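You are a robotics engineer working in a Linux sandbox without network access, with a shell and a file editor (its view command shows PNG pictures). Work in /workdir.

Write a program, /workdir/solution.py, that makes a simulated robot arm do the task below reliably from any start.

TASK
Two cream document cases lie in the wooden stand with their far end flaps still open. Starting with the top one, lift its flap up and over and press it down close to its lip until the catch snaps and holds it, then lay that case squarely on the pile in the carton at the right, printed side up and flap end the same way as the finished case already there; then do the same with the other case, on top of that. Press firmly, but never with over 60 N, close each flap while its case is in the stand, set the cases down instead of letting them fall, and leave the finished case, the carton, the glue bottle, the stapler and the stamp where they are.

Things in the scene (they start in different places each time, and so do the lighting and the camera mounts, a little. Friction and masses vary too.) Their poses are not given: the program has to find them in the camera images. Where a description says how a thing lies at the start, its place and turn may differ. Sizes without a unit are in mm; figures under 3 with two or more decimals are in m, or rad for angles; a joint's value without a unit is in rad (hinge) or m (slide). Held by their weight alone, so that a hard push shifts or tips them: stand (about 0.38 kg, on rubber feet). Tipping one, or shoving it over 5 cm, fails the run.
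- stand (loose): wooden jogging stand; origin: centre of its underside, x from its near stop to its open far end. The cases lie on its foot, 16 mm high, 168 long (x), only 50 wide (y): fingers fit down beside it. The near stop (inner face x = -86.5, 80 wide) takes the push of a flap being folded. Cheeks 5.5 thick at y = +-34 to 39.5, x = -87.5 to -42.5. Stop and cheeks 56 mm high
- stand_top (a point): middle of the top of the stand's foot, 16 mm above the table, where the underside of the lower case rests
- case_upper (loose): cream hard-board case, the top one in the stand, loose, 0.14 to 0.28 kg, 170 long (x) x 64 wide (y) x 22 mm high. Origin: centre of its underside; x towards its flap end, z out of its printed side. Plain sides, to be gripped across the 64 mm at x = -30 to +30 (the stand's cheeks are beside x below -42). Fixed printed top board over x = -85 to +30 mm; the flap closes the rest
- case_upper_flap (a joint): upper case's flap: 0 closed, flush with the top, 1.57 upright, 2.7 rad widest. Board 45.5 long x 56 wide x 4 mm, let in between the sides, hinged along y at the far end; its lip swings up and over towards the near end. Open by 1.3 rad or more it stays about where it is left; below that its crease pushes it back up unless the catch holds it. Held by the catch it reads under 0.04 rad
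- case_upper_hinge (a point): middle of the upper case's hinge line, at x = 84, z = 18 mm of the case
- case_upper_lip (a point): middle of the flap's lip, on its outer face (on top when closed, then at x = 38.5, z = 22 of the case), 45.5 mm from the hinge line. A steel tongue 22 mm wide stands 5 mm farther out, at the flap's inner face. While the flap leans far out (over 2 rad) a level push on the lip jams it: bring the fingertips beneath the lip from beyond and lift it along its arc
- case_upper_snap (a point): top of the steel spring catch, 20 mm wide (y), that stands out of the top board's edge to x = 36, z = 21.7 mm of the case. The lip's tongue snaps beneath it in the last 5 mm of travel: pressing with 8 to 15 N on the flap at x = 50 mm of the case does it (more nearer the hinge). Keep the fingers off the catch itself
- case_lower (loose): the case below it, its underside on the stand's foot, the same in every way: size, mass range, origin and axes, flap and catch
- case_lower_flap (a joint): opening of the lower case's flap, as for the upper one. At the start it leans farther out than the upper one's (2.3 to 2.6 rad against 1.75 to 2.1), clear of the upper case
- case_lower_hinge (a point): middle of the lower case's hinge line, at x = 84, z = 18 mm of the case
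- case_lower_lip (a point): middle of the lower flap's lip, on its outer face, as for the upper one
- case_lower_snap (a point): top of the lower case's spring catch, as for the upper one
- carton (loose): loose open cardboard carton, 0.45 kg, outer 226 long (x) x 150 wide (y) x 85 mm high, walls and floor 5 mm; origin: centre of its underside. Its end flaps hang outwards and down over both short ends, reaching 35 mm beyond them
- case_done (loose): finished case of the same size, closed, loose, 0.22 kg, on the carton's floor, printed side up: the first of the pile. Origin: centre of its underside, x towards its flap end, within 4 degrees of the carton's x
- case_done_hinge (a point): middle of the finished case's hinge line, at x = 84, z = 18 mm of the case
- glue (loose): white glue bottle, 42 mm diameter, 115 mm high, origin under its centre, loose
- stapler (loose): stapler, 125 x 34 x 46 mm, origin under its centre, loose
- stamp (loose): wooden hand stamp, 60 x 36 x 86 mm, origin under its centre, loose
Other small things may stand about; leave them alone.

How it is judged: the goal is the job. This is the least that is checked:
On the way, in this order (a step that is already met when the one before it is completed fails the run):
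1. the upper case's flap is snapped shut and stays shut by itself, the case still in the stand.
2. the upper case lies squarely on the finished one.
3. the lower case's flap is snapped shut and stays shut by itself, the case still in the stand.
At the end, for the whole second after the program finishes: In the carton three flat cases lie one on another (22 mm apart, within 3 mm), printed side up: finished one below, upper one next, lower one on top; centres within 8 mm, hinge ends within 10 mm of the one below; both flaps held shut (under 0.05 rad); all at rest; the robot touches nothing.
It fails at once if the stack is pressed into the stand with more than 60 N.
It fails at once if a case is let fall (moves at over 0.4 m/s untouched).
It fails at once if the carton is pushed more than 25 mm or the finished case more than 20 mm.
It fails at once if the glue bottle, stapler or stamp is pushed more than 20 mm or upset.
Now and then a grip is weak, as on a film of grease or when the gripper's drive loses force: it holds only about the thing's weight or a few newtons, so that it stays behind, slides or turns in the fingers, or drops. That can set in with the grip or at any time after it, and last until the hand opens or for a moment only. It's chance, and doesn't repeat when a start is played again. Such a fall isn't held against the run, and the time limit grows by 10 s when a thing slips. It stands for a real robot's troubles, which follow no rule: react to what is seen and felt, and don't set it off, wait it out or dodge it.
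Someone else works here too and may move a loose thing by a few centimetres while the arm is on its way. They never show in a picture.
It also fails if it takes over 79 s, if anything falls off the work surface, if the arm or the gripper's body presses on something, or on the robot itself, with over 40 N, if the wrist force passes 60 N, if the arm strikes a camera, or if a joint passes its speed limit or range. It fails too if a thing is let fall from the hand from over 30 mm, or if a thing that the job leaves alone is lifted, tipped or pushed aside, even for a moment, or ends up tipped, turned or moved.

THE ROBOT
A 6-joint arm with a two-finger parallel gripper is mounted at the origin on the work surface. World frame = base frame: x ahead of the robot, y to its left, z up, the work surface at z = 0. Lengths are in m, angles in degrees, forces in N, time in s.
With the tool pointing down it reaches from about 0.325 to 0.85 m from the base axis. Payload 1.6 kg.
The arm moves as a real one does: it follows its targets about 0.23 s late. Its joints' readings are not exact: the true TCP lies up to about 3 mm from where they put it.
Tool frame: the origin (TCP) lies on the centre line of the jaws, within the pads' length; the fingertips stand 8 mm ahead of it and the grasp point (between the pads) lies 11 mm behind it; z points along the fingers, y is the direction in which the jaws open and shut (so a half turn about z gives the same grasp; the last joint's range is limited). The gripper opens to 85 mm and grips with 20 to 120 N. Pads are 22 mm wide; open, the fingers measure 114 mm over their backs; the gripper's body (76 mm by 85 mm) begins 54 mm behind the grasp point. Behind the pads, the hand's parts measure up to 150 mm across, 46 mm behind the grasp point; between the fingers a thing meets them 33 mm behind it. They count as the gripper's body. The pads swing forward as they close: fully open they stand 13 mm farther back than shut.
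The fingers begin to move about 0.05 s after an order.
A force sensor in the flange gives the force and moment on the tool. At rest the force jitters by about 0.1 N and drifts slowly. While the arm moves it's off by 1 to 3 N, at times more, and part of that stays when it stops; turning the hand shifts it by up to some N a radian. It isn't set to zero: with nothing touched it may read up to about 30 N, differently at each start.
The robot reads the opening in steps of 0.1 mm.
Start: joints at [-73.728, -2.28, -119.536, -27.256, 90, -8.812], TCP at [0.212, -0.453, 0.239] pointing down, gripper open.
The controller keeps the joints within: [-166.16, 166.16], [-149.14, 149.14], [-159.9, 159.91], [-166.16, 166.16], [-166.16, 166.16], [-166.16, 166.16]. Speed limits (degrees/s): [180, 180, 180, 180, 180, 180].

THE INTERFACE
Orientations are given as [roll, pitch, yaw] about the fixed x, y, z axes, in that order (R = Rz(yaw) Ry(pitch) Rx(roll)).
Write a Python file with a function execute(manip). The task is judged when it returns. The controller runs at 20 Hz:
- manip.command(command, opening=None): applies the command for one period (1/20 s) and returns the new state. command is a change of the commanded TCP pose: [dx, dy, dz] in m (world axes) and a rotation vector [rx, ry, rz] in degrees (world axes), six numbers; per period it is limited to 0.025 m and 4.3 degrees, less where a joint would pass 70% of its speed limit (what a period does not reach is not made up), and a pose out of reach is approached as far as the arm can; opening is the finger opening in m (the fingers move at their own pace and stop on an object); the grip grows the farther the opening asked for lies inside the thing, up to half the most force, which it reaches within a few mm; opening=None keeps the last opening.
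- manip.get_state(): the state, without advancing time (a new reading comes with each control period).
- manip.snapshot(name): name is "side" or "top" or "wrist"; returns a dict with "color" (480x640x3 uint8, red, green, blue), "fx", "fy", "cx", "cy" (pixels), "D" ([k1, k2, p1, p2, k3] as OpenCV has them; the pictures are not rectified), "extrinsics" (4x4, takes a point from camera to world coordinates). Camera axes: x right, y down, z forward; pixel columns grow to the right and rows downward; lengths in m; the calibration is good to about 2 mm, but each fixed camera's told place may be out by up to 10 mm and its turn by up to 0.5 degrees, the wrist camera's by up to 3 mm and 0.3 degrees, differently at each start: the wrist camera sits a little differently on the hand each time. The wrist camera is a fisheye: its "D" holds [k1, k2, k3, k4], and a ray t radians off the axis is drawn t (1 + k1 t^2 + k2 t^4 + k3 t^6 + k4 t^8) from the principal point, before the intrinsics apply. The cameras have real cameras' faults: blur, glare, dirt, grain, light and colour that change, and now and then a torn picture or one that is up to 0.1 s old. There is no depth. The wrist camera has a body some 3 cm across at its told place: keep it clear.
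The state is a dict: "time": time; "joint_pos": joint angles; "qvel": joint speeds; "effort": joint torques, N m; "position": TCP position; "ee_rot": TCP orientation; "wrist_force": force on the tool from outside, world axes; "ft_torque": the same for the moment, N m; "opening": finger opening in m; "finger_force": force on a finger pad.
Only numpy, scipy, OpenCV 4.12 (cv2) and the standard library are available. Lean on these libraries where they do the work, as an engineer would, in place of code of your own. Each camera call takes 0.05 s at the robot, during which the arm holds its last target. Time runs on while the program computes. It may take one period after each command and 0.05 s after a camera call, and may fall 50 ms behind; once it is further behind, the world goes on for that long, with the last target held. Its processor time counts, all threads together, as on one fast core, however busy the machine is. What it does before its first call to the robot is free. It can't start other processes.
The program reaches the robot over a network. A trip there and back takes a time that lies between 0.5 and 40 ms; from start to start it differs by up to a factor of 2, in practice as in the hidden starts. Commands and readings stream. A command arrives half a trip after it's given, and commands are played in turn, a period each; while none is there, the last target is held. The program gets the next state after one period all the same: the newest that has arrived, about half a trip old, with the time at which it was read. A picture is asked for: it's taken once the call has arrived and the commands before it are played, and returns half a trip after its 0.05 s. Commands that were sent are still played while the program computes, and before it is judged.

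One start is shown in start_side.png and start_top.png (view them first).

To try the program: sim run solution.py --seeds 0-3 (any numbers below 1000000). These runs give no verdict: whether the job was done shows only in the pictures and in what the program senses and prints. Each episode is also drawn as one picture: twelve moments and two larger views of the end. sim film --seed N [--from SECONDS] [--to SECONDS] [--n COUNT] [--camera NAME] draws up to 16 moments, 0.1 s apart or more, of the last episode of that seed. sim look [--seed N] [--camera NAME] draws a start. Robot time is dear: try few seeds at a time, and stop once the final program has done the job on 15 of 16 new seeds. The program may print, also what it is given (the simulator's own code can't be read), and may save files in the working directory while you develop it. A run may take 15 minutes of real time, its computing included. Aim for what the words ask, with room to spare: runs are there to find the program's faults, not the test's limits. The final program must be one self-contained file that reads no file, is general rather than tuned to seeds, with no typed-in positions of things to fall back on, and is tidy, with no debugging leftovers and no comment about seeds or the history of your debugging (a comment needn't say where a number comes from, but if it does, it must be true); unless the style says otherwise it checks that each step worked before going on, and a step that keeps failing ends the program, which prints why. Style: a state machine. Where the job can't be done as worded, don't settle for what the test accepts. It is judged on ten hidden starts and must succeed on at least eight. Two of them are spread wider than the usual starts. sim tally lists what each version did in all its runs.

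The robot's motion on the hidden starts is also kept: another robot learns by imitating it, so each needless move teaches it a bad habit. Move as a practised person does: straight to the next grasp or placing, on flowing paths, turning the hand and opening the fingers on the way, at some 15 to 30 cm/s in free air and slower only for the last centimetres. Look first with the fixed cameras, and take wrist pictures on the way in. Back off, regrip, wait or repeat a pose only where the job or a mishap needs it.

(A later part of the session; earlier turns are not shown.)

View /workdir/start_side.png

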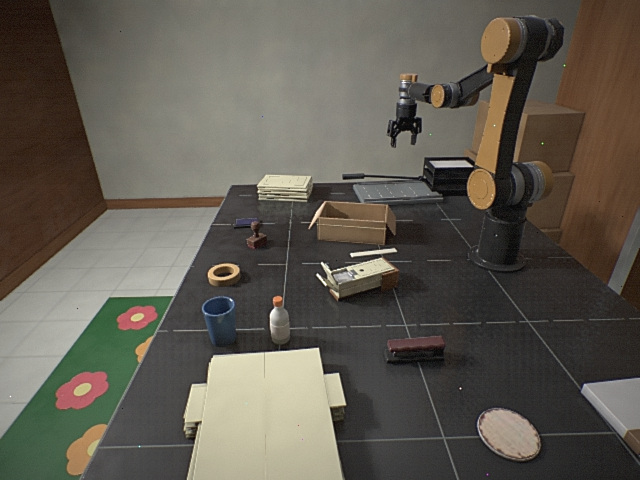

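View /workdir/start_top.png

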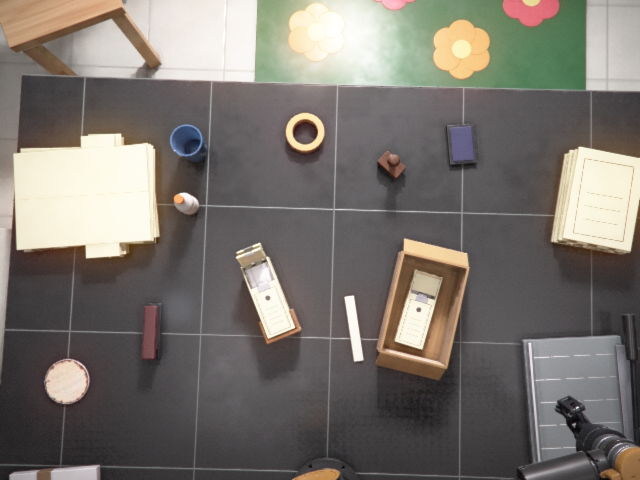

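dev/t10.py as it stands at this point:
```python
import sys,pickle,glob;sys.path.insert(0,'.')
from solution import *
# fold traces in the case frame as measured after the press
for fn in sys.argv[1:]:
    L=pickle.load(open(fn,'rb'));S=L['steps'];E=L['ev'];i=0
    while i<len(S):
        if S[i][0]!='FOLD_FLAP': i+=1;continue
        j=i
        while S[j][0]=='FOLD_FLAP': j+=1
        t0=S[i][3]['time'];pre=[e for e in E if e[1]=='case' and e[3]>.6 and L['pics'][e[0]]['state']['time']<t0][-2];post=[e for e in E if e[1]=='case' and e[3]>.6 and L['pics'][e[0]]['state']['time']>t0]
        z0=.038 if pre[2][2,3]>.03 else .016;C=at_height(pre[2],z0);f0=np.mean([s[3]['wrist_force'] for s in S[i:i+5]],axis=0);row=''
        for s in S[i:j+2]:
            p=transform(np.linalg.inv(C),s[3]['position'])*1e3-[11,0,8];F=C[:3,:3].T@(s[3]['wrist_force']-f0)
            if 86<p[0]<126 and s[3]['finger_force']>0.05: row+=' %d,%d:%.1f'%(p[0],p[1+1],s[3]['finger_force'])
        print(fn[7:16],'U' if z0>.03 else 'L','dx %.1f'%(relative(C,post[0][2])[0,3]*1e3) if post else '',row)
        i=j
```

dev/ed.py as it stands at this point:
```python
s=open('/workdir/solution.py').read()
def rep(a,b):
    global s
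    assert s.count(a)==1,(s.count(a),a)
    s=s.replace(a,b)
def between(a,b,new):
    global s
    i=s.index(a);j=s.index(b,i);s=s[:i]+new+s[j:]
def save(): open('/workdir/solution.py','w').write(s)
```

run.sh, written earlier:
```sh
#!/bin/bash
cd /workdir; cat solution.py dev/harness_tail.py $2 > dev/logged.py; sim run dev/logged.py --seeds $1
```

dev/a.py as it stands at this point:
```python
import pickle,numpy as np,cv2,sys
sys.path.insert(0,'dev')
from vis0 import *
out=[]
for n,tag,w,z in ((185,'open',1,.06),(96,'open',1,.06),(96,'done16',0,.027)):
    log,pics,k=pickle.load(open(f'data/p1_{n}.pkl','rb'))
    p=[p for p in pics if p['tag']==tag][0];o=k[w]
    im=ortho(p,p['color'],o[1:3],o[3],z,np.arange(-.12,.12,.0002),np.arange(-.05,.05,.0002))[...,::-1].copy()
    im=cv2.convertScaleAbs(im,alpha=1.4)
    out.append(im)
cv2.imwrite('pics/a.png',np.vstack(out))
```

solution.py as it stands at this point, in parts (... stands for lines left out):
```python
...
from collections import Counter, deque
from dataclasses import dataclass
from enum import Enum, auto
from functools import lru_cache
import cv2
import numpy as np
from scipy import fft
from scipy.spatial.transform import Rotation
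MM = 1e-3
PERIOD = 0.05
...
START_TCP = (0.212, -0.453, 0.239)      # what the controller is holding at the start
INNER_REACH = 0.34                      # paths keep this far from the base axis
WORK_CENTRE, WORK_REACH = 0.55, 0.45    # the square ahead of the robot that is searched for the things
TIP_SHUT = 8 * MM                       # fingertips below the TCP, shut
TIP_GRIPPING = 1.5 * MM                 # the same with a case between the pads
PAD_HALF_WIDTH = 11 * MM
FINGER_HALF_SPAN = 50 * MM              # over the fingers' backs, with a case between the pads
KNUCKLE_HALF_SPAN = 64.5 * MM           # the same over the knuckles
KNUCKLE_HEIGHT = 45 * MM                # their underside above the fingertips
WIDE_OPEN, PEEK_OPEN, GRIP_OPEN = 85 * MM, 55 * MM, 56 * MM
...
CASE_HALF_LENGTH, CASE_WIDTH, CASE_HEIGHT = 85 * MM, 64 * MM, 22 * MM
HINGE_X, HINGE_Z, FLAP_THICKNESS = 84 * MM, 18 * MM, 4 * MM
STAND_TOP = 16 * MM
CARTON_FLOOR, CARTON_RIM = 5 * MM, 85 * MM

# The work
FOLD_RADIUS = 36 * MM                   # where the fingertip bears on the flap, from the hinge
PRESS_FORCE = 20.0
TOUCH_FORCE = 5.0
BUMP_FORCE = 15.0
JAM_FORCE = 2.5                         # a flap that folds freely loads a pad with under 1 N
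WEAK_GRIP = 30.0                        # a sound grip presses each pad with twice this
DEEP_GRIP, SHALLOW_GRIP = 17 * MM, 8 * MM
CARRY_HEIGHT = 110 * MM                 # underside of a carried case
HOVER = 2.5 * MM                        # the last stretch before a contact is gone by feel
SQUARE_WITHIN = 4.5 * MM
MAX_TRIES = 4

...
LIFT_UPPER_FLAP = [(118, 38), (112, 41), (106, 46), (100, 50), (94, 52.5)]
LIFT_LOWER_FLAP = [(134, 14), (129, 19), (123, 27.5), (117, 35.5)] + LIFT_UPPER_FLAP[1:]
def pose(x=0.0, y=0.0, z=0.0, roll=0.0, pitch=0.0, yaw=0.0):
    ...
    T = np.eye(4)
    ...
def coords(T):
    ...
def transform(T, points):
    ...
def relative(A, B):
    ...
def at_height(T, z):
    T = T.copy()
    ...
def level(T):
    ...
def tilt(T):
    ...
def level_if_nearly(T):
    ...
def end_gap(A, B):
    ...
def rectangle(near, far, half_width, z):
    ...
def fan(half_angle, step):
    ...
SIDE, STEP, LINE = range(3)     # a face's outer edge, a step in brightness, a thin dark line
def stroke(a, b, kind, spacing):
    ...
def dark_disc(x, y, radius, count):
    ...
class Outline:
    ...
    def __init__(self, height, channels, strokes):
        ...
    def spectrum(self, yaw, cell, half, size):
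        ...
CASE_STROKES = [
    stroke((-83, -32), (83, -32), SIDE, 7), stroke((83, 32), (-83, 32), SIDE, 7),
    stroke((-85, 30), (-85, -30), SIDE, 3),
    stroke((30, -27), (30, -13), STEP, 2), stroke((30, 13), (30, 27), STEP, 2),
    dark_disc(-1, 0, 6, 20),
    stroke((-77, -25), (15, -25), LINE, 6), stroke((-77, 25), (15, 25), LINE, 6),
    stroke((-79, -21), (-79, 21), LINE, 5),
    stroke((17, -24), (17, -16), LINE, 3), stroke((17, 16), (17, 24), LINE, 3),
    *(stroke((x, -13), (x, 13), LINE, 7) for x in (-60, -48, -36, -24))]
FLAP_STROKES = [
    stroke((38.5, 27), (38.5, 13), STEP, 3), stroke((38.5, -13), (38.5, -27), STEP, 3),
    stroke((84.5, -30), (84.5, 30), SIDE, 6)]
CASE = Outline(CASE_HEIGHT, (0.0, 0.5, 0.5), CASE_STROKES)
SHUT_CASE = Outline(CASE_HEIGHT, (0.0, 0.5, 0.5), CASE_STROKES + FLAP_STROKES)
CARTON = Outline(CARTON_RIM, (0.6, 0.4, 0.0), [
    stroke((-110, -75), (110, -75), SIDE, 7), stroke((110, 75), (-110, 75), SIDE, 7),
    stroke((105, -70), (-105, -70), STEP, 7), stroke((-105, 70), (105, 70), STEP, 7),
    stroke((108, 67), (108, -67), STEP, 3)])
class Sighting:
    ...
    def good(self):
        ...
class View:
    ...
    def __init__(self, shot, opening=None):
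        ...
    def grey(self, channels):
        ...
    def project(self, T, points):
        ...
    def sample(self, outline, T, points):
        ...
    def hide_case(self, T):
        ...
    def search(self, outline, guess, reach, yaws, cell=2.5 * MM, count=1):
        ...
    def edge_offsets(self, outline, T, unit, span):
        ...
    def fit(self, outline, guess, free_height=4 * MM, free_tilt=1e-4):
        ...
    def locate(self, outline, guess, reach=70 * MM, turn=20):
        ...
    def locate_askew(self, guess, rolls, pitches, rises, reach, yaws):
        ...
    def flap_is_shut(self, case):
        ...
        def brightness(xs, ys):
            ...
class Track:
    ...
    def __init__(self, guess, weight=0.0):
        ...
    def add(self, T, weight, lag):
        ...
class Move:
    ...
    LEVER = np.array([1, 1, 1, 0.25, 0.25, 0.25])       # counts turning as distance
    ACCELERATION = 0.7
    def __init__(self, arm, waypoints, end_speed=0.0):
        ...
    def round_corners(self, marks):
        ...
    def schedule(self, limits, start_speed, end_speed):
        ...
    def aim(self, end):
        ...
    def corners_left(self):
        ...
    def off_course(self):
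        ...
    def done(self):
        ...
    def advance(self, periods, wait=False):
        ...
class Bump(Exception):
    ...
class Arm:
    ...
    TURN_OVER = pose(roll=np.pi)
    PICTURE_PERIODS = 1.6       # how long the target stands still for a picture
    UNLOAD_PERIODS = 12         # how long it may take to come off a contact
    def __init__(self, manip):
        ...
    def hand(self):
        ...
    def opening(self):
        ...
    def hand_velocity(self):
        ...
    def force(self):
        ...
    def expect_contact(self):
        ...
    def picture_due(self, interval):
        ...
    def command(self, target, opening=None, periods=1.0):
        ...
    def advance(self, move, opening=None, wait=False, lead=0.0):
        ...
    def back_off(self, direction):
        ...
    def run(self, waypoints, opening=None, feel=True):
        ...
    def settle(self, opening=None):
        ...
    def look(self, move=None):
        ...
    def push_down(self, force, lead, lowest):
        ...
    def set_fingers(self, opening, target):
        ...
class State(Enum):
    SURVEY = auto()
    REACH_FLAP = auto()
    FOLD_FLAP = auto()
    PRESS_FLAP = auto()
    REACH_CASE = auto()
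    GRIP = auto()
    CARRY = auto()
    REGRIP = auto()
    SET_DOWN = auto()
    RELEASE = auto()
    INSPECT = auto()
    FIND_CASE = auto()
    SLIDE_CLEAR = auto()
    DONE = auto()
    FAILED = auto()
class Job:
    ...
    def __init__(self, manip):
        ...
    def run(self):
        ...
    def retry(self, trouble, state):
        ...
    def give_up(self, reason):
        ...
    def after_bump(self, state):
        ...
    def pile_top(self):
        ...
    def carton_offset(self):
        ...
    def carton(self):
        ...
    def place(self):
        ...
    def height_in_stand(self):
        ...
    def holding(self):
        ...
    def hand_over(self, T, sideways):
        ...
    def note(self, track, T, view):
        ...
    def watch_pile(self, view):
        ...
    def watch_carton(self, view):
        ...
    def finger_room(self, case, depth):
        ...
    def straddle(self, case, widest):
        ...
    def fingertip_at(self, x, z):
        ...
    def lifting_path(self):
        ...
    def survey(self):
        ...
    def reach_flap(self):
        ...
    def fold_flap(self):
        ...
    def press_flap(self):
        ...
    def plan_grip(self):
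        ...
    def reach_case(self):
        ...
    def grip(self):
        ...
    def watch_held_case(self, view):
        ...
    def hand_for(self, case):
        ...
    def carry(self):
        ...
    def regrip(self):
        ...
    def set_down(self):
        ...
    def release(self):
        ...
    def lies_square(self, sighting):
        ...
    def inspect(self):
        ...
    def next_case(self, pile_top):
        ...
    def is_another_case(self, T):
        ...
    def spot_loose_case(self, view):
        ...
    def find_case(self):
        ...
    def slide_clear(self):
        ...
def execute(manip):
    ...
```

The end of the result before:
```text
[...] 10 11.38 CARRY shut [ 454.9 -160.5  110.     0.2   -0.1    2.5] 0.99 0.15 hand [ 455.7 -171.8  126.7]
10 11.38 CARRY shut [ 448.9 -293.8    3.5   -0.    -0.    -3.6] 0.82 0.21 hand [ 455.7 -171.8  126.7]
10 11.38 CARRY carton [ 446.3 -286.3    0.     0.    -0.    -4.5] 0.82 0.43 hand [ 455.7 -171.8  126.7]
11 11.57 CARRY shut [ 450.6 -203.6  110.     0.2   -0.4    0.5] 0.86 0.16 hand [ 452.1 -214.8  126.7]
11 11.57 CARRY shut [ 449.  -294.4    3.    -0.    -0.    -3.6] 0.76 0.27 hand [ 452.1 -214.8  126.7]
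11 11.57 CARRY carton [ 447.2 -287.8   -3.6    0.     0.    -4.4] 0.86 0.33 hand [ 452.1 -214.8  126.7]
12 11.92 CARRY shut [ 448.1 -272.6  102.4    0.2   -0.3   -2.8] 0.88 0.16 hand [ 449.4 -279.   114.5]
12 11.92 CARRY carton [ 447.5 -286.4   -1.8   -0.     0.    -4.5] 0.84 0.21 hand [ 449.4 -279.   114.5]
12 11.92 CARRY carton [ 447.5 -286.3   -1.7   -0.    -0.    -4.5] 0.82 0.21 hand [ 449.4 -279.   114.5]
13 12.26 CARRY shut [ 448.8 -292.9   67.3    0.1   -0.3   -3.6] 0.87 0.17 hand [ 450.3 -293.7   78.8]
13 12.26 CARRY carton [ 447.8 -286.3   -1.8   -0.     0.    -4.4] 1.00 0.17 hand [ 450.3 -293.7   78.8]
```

```bash
cd /workdir && for k in 223709985 223710007 223710160 223398542 223391203 223390224 223317193; do echo $k; python3 dev/show.py $k ev | grep -E "REACH_FLAP case|REACH_CASE|GRIP" | awk '$2<11'; done
```

```text
223709985
3 3.32 REACH_FLAP case [544.1 160.6  39.1  -0.   -0.   -7.3] 0.86 0.20 hand [513.7  85.5 179.6]
4 3.61 REACH_FLAP case [545.4 160.4  41.6  -0.    0.   -7.5] 0.88 0.21 hand [553.9 131.1 173. ]
5 3.91 REACH_FLAP case [542.9 161.3  38.   -0.    0.   -7.6] 0.85 0.19 hand [600.1 151.1 164.6]
6 8.51 REACH_CASE case [542.3 162.2  37.1  -0.    0.   -7.7] 0.88 0.26 hand [565.6 158.3  80. ]
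7 9.65 GRIP shut [542.9 162.8  37.4  -0.3   0.   -7.5] 0.88 0.17 hand [543.9 160.6  54.2]
223710007
6 2.96 REACH_FLAP case [529.2  33.5  39.6  -0.    0.    2.9] 0.84 0.20 hand [498.5 -45.2 182.2]
7 3.25 REACH_FLAP case [529.8  33.5  40.9  -0.    0.    2.6] 0.77 0.24 hand [533.3  -1.1 174.8]
8 3.54 REACH_FLAP case [528.1  33.9  40.   -0.    0.    2.7] 0.84 0.25 hand [574.6  30.3 167. ]
9 3.83 REACH_FLAP case [529.2  34.3  39.3  -0.    0.    2.6] 0.74 0.47 hand [621.3  40.4 155.7]
10 8.23 REACH_CASE case [524.3  34.4  38.6  -0.    0.    2.7] 0.87 0.27 hand [551.   35.2  80. ]
11 9.38 GRIP shut [527.8  34.5  38.6  -0.3   0.1   2.7] 0.87 0.18 hand [527.2  33.9  54.2]
223710160
2 3.18 REACH_FLAP case [434.1 158.4  36.4  -0.    0.    3.4] 0.77 0.26 hand [416.9  77.6 180.2]
3 3.48 REACH_FLAP case [434.9 157.2  39.5  -0.    0.    3.1] 0.87 0.21 hand [447.1 128.6 173. ]
4 3.77 REACH_FLAP case [433.1 157.7  37.1  -0.    0.    3.1] 0.83 0.16 hand [486.  157.4 164.9]
5 8.22 REACH_CASE case [431.7 158.1  35.7  -0.    0.    2.7] 0.83 0.29 hand [455.7 159.   79.9]
6 9.37 GRIP shut [432.1 158.2  35.8  -0.2   0.1   2.9] 0.87 0.18 hand [433.4 157.6  54.1]
223398542
2 3.19 REACH_FLAP case [433.8 157.8  36.9  -0.    0.    3.5] 0.88 0.21 hand [417.   77.6 180.2]
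3 3.48 REACH_FLAP case [434.6 157.2  38.8  -0.    0.    3. ] 0.90 0.20 hand [446.6 128.2 173.1]
4 3.77 REACH_FLAP case [432.9 157.6  38.   -0.   -0.    3.1] 0.79 0.26 hand [484.4 156.6 165.2]
5 8.18 REACH_CASE case [431.6 158.1  35.8  -0.   -0.    2.6] 0.86 0.26 hand [455.4 158.9  79.9]
6 9.32 GRIP shut [432.  158.2  35.8  -0.2   0.1   2.8] 0.86 0.18 hand [433.1 157.6  54. ]
7 10.17 GRIP shut [431.9 157.9  37.1  -0.2   0.1   2.9] 0.87 0.18 hand [432.9 158.   54. ]
223391203
2 3.33 REACH_FLAP case [555.4 178.2  37.5  -0.   -0.   13.6] 0.84 0.19 hand [513.9  79.4 181.8]
3 3.61 REACH_FLAP case [556.7 177.6  40.7  -0.   -0.   13.4] 0.80 0.24 hand [547.2 129.8 176.5]
4 3.89 REACH_FLAP case [554.9 178.2  37.2  -0.    0.   13.2] 0.82 0.17 hand [588.3 175.  169. ]
5 4.17 REACH_FLAP case [554.  178.3  35.9  -0.    0.   13.1] 0.83 0.29 hand [634.  198.2 159.9]
6 8.51 REACH_CASE case [553.8 178.   35.4  -0.    0.   13. ] 0.84 0.26 hand [576.2 183.5  80.1]
7 9.64 GRIP shut [553.9 178.3  35.4  -0.   -0.1  13.2] 0.87 0.18 hand [555.1 177.6  54.3]
223390224
2 2.47 REACH_FLAP case [460.8 -12.6  38.4  -0.    0.   -8.1] 0.86 0.19 hand [ 423.6 -112.   183.5]
3 2.77 REACH_FLAP case [461.4 -13.3  40.   -0.    0.   -8.3] 0.85 0.19 hand [460.8 -63.5 175.1]
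4 3.06 REACH_FLAP case [460.  -12.9  38.4  -0.    0.   -8.2] 0.82 0.16 hand [502.4 -29.6 166.8]
5 3.35 REACH_FLAP case [459.5 -12.7  37.6  -0.    0.   -8.4] 0.81 0.34 hand [548.4 -24.4 156.7]
6 7.50 REACH_CASE case [458.  -13.3  37.1  -0.    0.   -8.8] 0.79 0.36 hand [481.8 -15.8  79.9]
7 8.79 GRIP shut [458.  -13.3  36.9  -0.    0.1  -8.6] 0.85 0.19 hand [459.4 -14.3  44.9]
223317193
2 2.84 REACH_FLAP case [540.2  25.9  40.9  -0.   -0.    8. ] 0.89 0.18 hand [494.9 -75.2 183.8]
3 3.13 REACH_FLAP case [540.6  25.3  40.9  -0.    0.    7.7] 0.92 0.17 hand [529.  -27.7 176.9]
4 3.42 REACH_FLAP case [540.1  25.2  40.7  -0.    0.    7.7] 0.82 0.18 hand [568.8  15.7 169.9]
5 3.73 REACH_FLAP case [545.3  26.5  39.   -0.    0.    7.6] 0.86 0.19 hand [616.8  37.1 160.7]
6 8.18 REACH_CASE case [538.1  24.1  38.9  -0.    0.    6.9] 0.73 0.29 hand [564.6  29.   80. ]
7 9.32 GRIP shut [538.4  24.   39.    0.1  -0.    7.1] 0.85 0.19 hand [541.   24.   54.3]
```

```bash
cd /workdir && cat > dev/jam.py <<'E'

_lp=Job.lifting_path
def _lp2(self):
    if self.placed and not self.tries:
        return [self.fingertip_at(x*MM,z*MM) for x,z in [(135,24),(127,32),(121,41),(114,48),(106,53),(97,55)]]
    return _lp(self)
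Job.lifting_path=_lp2
E
dev/run.sh 116 dev/jam.py; python3 dev/t10.py $(ls -t data/r_*.pkl | head -1)
```

```text
seed 116: ran (34.48 s, 0.07 s of it while the program computed)
  peaks (forces smoothed over 0.04 s; joint_speed as a share of its limit): {'wrist_N': 24.19, 'joint_speed': 0.19}
  printed:
      jump t=3.4 REACH_FLAP w=0.1 -4.3 -8.1 2.9 -0.0 0.0 -1.3
      direct 2 [ 0.4  0.6 -0. ]  placed: vs pile 0.3 0.5 22.7 0.0 0.0 0.0 | carton off -2.5 7.1 -4.8 0.0 0.0 -0.9 3
    19.3 s: the flap jammed; trying again
      direct 3 [1.3 0.7 0. ]  placed: vs pile 1.1 0.7 22.4 0.0 0.0 0.0 | carton off -2.8 6.6 -25.6 0.0 -0.0 -0.9 2
    Done: both cases are shut and lie squarely on the pile.
    SURVEY@0.0 REACH_FLAP@0.0 FOLD_FLAP@4.4 PRESS_FLAP@5.6 REACH_CASE@7.4 GRIP@8.8 CARRY@9.3 SET_DOWN@12.6 RELEASE@13.8 INSPECT@14.0 REACH_FLAP@14.7 FOLD_FLAP@18.0 REACH_FLAP@19.3 FOLD_FLAP@21.9 PRESS_FLAP@23.4 REACH_CASE@25.0 GRIP@26.6 CARRY@27.1 SET_DOWN@30.4 RELEASE@31.6 INSPECT@31.8
    log 223841008
      FOLD 4, PRES 22, carry-end 3 ff 64, SET 2/10, REL 2/12, INS 1/2, FOLD 10, FOLD 3, PRES 24, carry-end 2 ff 64, SET 1/8, REL 2/10, INS 1/3 | mount [ 0.  -2.4 -0.7] | bad fits 1 / 55
seed 116 drawn, picture: /workdir/pics/film_41_116.png
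1 run
223841008 U dx -1.5  107,44:0.2 104,46:0.2 101,48:0.2 98,49:0.2 94,51:0.3 91,52:0.3 87,53:0.4
223841008 L dx -6.4  120,41:0.2 118,44:0.2 115,46:0.2 112,49:1.0 109,51:1.0 105,52:2.0 102,54:3.6 98,55:4.3 95,56:4.9 93,56:4.2 94,56:1.7 96,55:0.3
223841008 L dx 1.0  102,47:0.2 99,49:0.3 95,50:0.4 91,51:0.3 87,52:0.4
```

```bash
cd /workdir && python3 - <<'E'
import sys;sys.path.insert(0,'dev')
from ed import *
rep("# a flap that folds freely loads a pad with under 1 N","# a flap that folds freely loads a pad with about 1 N at most")
rep("presses each pad with twice this","presses each pad with about twice this")
save()
E
python3 -m pyflakes solution.py 2>/dev/null; awk 'length>120' solution.py; sim run solution.py --seeds 200-203
```

```text
seed 200: ran (32.02 s, 0.08 s of it while the program computed)
  peaks (forces smoothed over 0.04 s; joint_speed as a share of its limit): {'wrist_N': 24.56, 'joint_speed': 0.2}
  printed:
    Done: both cases are shut and lie squarely on the pile.
seed 201: ran (28.46 s, 0.07 s of it while the program computed)
  peaks (forces smoothed over 0.04 s; joint_speed as a share of its limit): {'wrist_N': 23.53, 'joint_speed': 0.19}
  printed:
    Done: both cases are shut and lie squarely on the pile.
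seed 202: ran (29.28 s)
  peaks (forces smoothed over 0.04 s; joint_speed as a share of its limit): {'wrist_N': 22.81, 'joint_speed': 0.21}
  printed:
    Done: both cases are shut and lie squarely on the pile.
seed 203: ran (29.68 s, 0.13 s of it while the program computed)
  peaks (forces smoothed over 0.04 s; joint_speed as a share of its limit): {'wrist_N': 23.62, 'joint_speed': 0.21}
  printed:
    Done: both cases are shut and lie squarely on the pile.
seed 200 drawn, picture: /workdir/pics/film_45_200.png
seed 201 drawn, picture: /workdir/pics/film_45_201.png
seed 202 drawn, picture: /workdir/pics/film_45_202.png
seed 203 drawn, picture: /workdir/pics/film_45_203.png
4 run
```

View /workdir/pics/film_45_200.png

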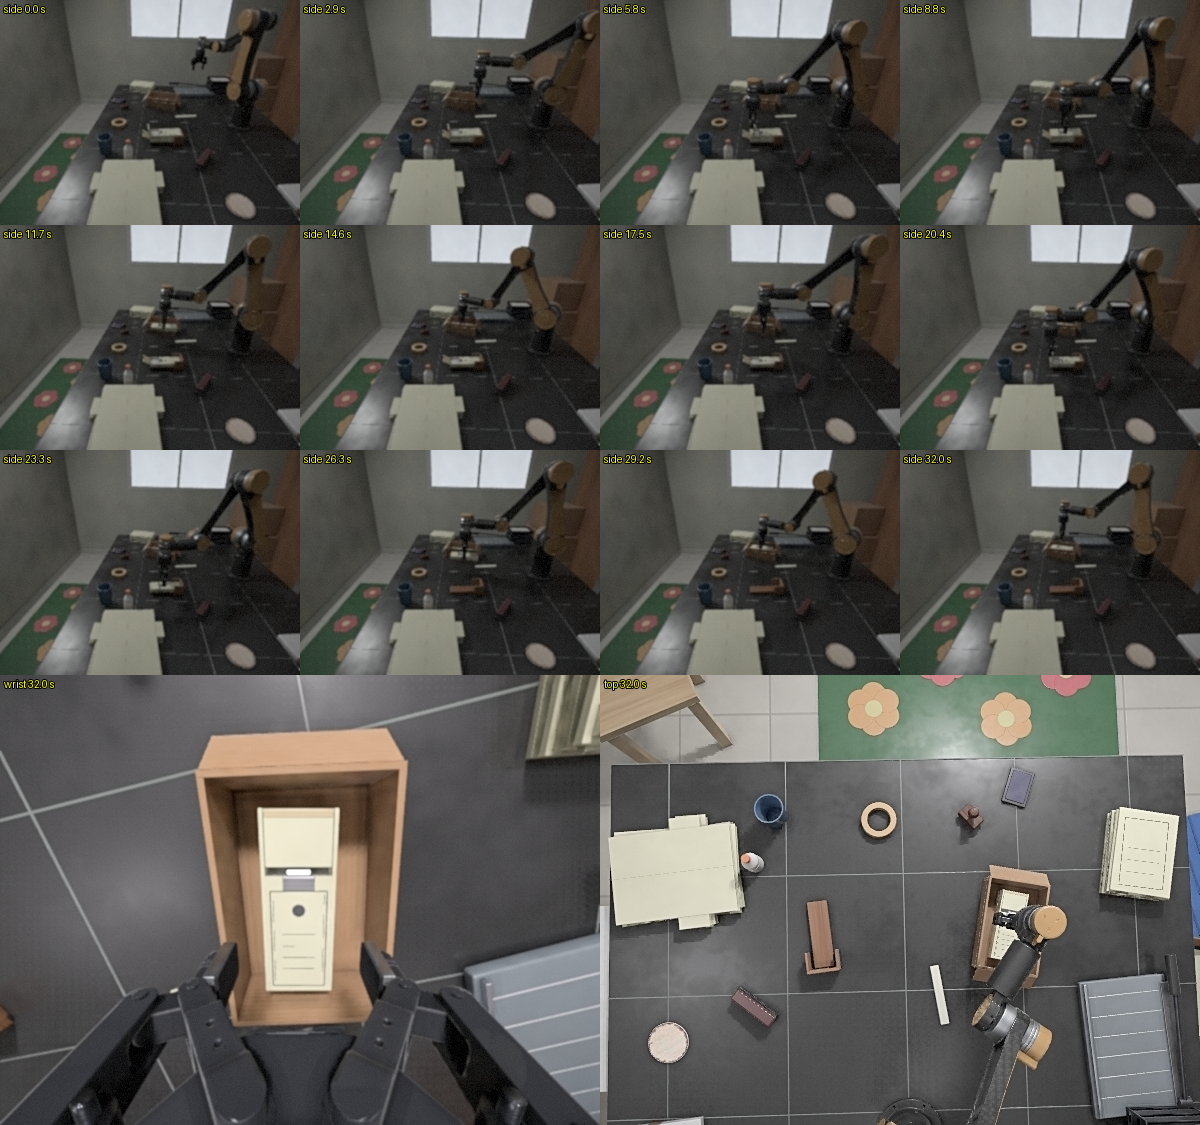

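```bash
cd /workdir && sim run solution.py --seeds 204-209 | grep -v drawn
```

```text
seed 204: ran (29.87 s, 0.07 s of it while the program computed)
  peaks (forces smoothed over 0.04 s; joint_speed as a share of its limit): {'wrist_N': 24.16, 'joint_speed': 0.18}
  printed:
    Done: both cases are shut and lie squarely on the pile.
seed 205: ran (31.5 s)
  peaks (forces smoothed over 0.04 s; joint_speed as a share of its limit): {'wrist_N': 23.45, 'joint_speed': 0.19}
  printed:
    Done: both cases are shut and lie squarely on the pile.
seed 206: ran (31.47 s, 0.06 s of it while the program computed)
  peaks (forces smoothed over 0.04 s; joint_speed as a share of its limit): {'wrist_N': 23.77, 'joint_speed': 0.21}
  printed:
    Done: both cases are shut and lie squarely on the pile.
seed 207: ran (31.82 s, 0.05 s of it while the program computed)
  peaks (forces smoothed over 0.04 s; joint_speed as a share of its limit): {'wrist_N': 24.66, 'joint_speed': 0.22}
  printed:
    Done: both cases are shut and lie squarely on the pile.
seed 208: ran (30.36 s)
  peaks (forces smoothed over 0.04 s; joint_speed as a share of its limit): {'wrist_N': 23.84, 'joint_speed': 0.21}
  printed:
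    Done: both cases are shut and lie squarely on the pile.
seed 209: ran (28.17 s)
  peaks (forces smoothed over 0.04 s; joint_speed as a share of its limit): {'wrist_N': 25.27, 'joint_speed': 0.21}
  printed:
    Done: both cases are shut and lie squarely on the pile.
6 run
```

```bash
cd /workdir && sim run solution.py --seeds 210-215 | grep -v drawn; sim tally | tail -5
```

```text
seed 210: ran (30.05 s, 0.07 s of it while the program computed)
  peaks (forces smoothed over 0.04 s; joint_speed as a share of its limit): {'wrist_N': 23.55, 'joint_speed': 0.22}
  printed:
    Done: both cases are shut and lie squarely on the pile.
seed 211: ran (31.08 s, 0.05 s of it while the program computed)
  peaks (forces smoothed over 0.04 s; joint_speed as a share of its limit): {'wrist_N': 24.49, 'joint_speed': 0.2}
  printed:
    Done: both cases are shut and lie squarely on the pile.
seed 212: ran (29.73 s)
  peaks (forces smoothed over 0.04 s; joint_speed as a share of its limit): {'wrist_N': 22.9, 'joint_speed': 0.19}
  printed:
    Done: both cases are shut and lie squarely on the pile.
seed 213: ran (30.38 s)
  peaks (forces smoothed over 0.04 s; joint_speed as a share of its limit): {'wrist_N': 24.36, 'joint_speed': 0.18}
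  printed:
    Done: both cases are shut and lie squarely on the pile.
seed 214: ran (28.94 s)
  peaks (forces smoothed over 0.04 s; joint_speed as a share of its limit): {'wrist_N': 23.16, 'joint_speed': 0.2}
  printed:
    9.3 s: the grip is weak; trying again
    Done: both cases are shut and lie squarely on the pile.
seed 215: ran (29.76 s)
  peaks (forces smoothed over 0.04 s; joint_speed as a share of its limit): {'wrist_N': 24.56, 'joint_speed': 0.19}
  printed:
    9.1 s: the grip is weak; trying again
    Done: both cases are shut and lie squarely on the pile.
6 run
version 14, dev/logged.py: 1 runs, on seeds 107; peak wrist force 25 N, highest fall 0 mm, largest shift of a thing to be left alone 0 mm
version 15, dev/logged.py: 8 runs, on seeds 110-117; peak wrist force 25 N, highest fall 0 mm, largest shift of a thing to be left alone 0 mm
version 16, dev/logged.py: 4 runs, on seeds 28,113,116-117; peak wrist force 24 N, highest fall 0 mm, largest shift of a thing to be left alone 0 mm
version 17, dev/logged.py: 1 runs, on seeds 116; peak wrist force 24 N, highest fall 0 mm, largest shift of a thing to be left alone 0 mm
version 18, solution.py as it stands: 16 runs, on seeds 200-215; peak wrist force 25 N, highest fall 0 mm, largest shift of a thing to be left alone 0 mm
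```

```bash
cd /workdir && ls pics | grep -E "_2(0|1)[0-9].png"; sim look --seed 200 --camera top; python3 - <<'E'
import cv2,glob,numpy as np
ims=[]
for s in range(200,216):
    f=sorted(glob.glob(f'pics/film_*_{s}.png'))[-1];im=cv2.imread(f)
    w=im[675:1125,130:470].copy();cv2.putText(w,str(s),(5,440),0,1,(0,255,255),2);ims.append(cv2.resize(w,None,fx=.7,fy=.7,interpolation=cv2.INTER_AREA))
cv2.imwrite('pics/a.png',np.vstack([np.hstack(ims[k:k+8]) for k in (0,8)]))
E
```

View /workdir/pics/a.png

```text
film_45_200.png
film_45_201.png
film_45_202.png
film_45_203.png
film_51_204.png
film_51_205.png
film_51_206.png
film_51_207.png
film_51_208.png
film_51_209.png
film_57_210.png
film_57_211.png
film_57_212.png
film_57_213.png
film_57_214.png
film_57_215.png
picture: /workdir/pics/look_102.png
```

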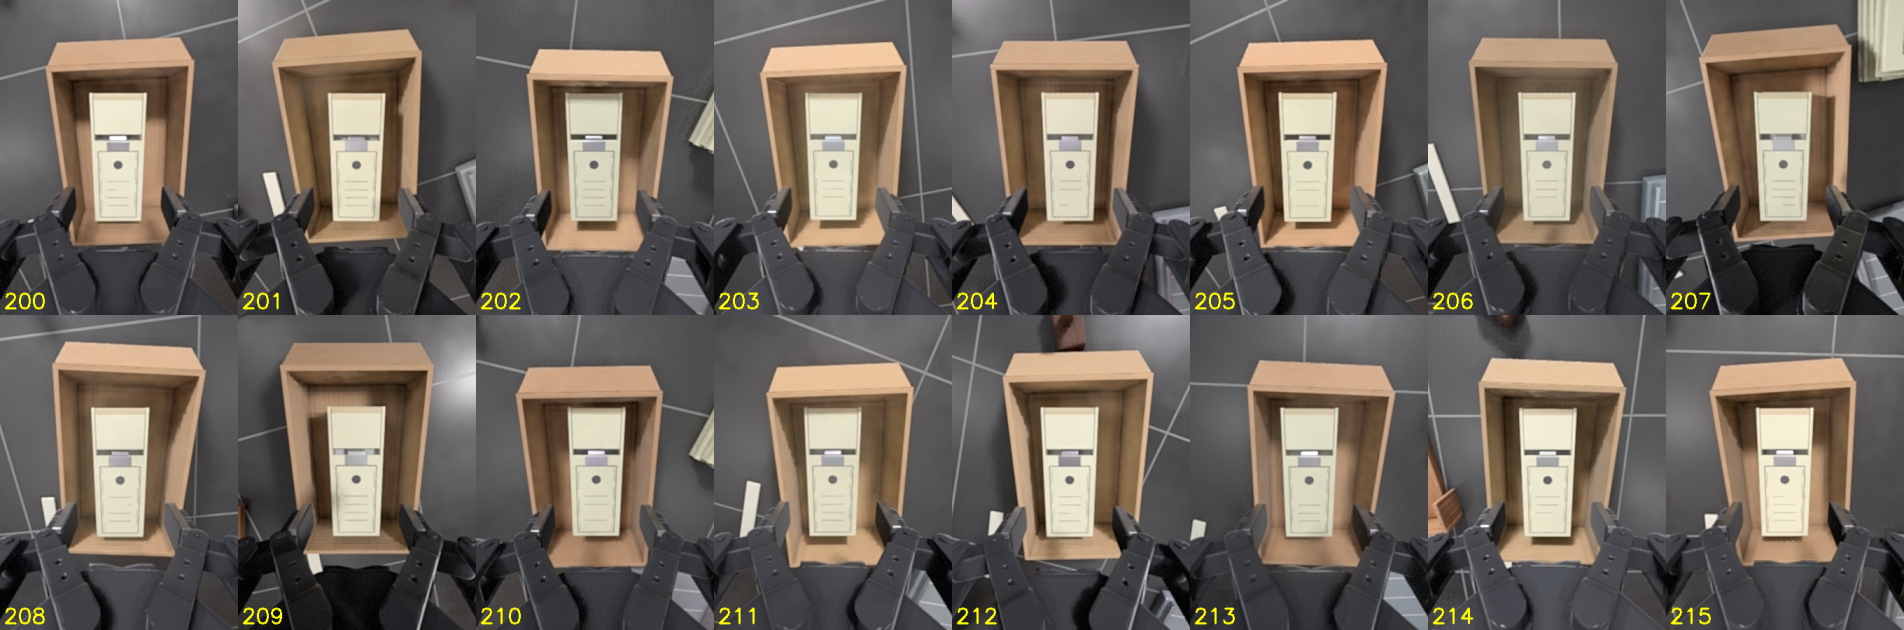

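```bash
cd /workdir && python3 - <<'E'
import cv2,glob,subprocess,numpy as np
ims=[]
for s in range(200,216):
    o=subprocess.run(['sim','look','--seed',str(s),'--camera','top'],capture_output=True,text=True).stdout.split()[-1]
    a=cv2.resize(cv2.imread(o),(600,450),interpolation=cv2.INTER_AREA);b=cv2.imread(sorted(glob.glob(f'pics/film_*_{s}.png'))[-1])[675:1125,600:1200]
    m=cv2.addWeighted(a,.4,b,.6,0)[120:380,110:480].copy();cv2.putText(m,str(s),(5,250),0,.7,(0,255,255),2);ims.append(cv2.resize(m,None,fx=1.25,fy=1.25))
cv2.imwrite('pics/a.png',np.vstack([np.hstack(ims[k:k+4]) for k in range(0,16,4)]))
E
```

View /workdir/pics/a.png

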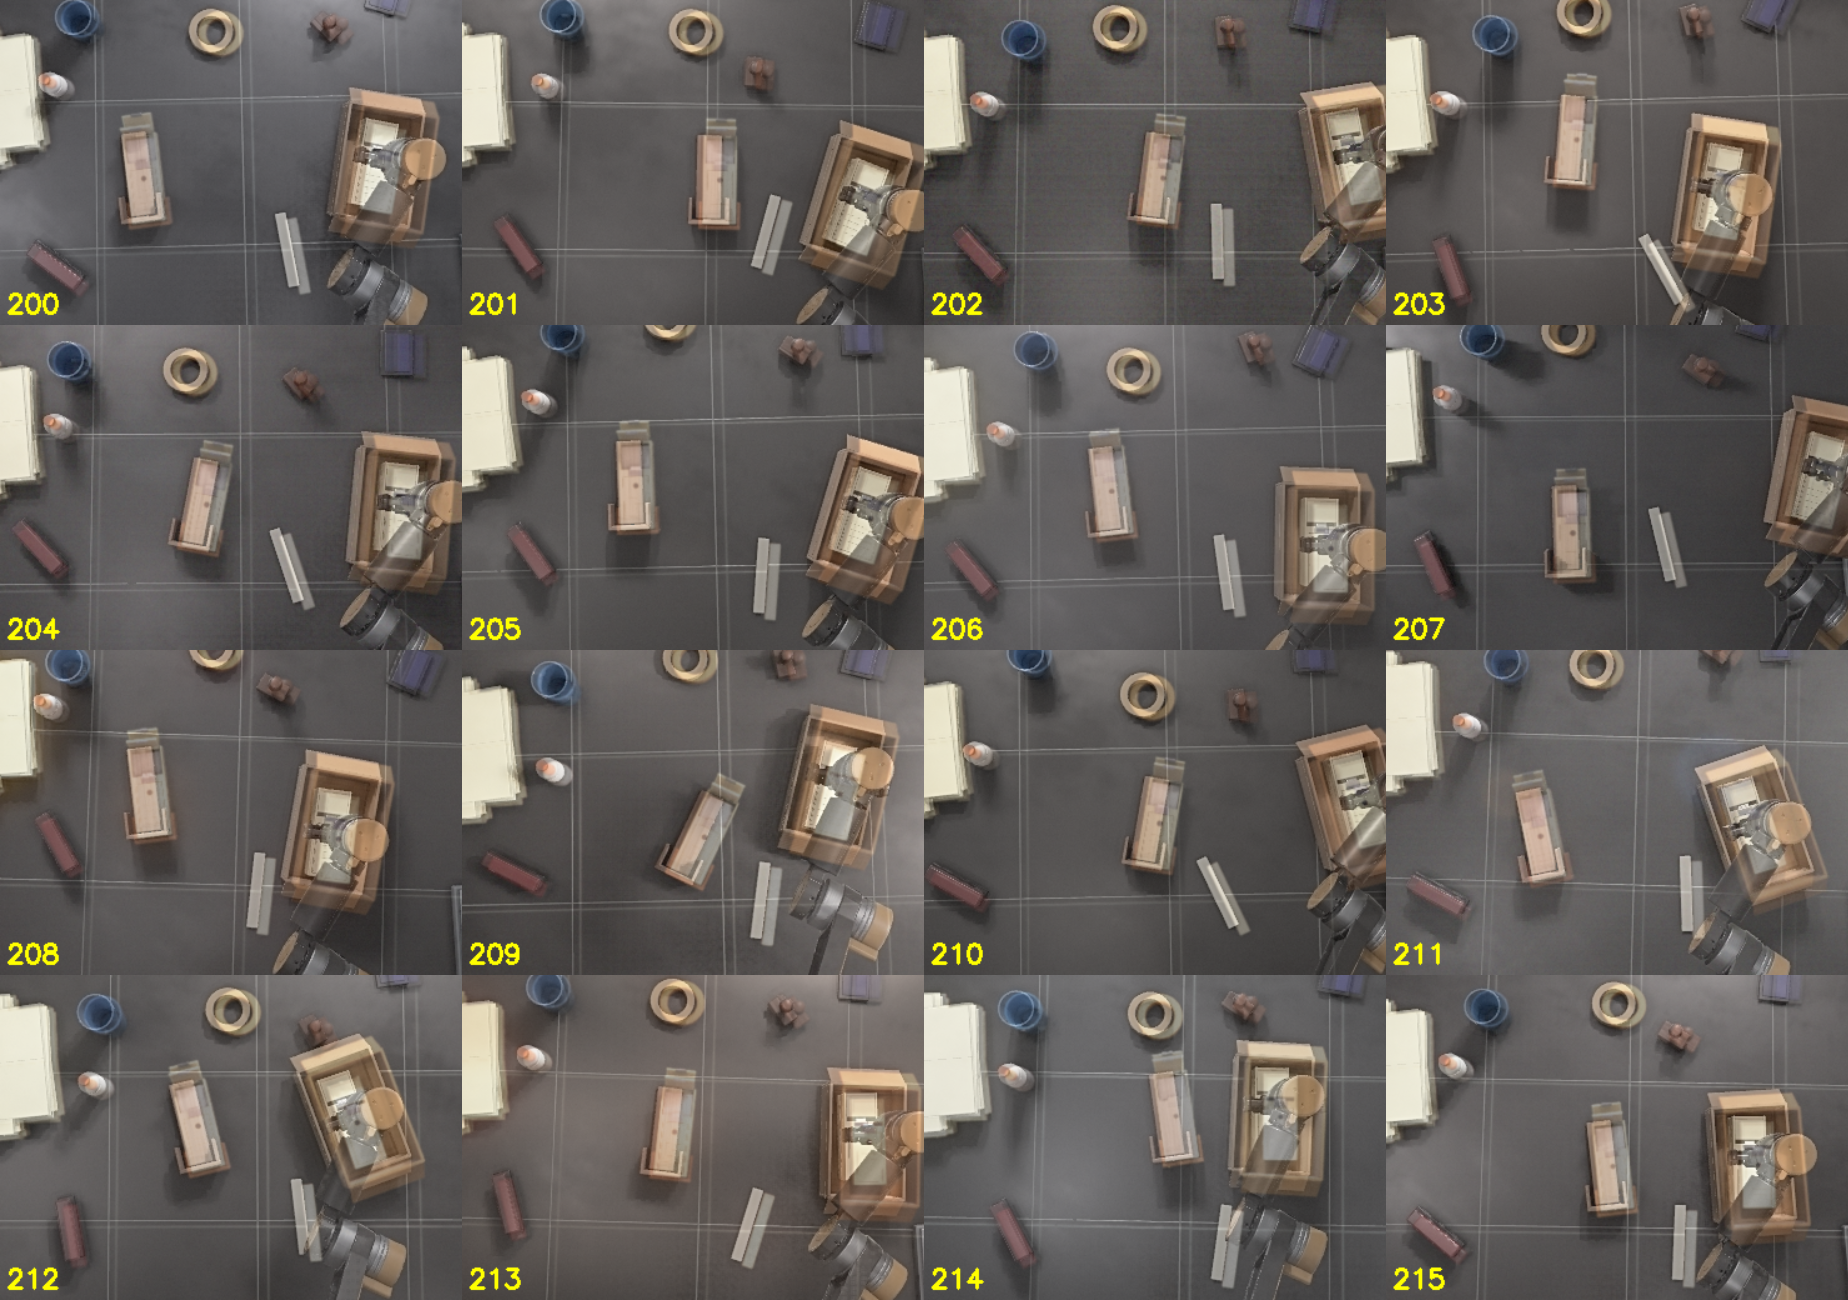

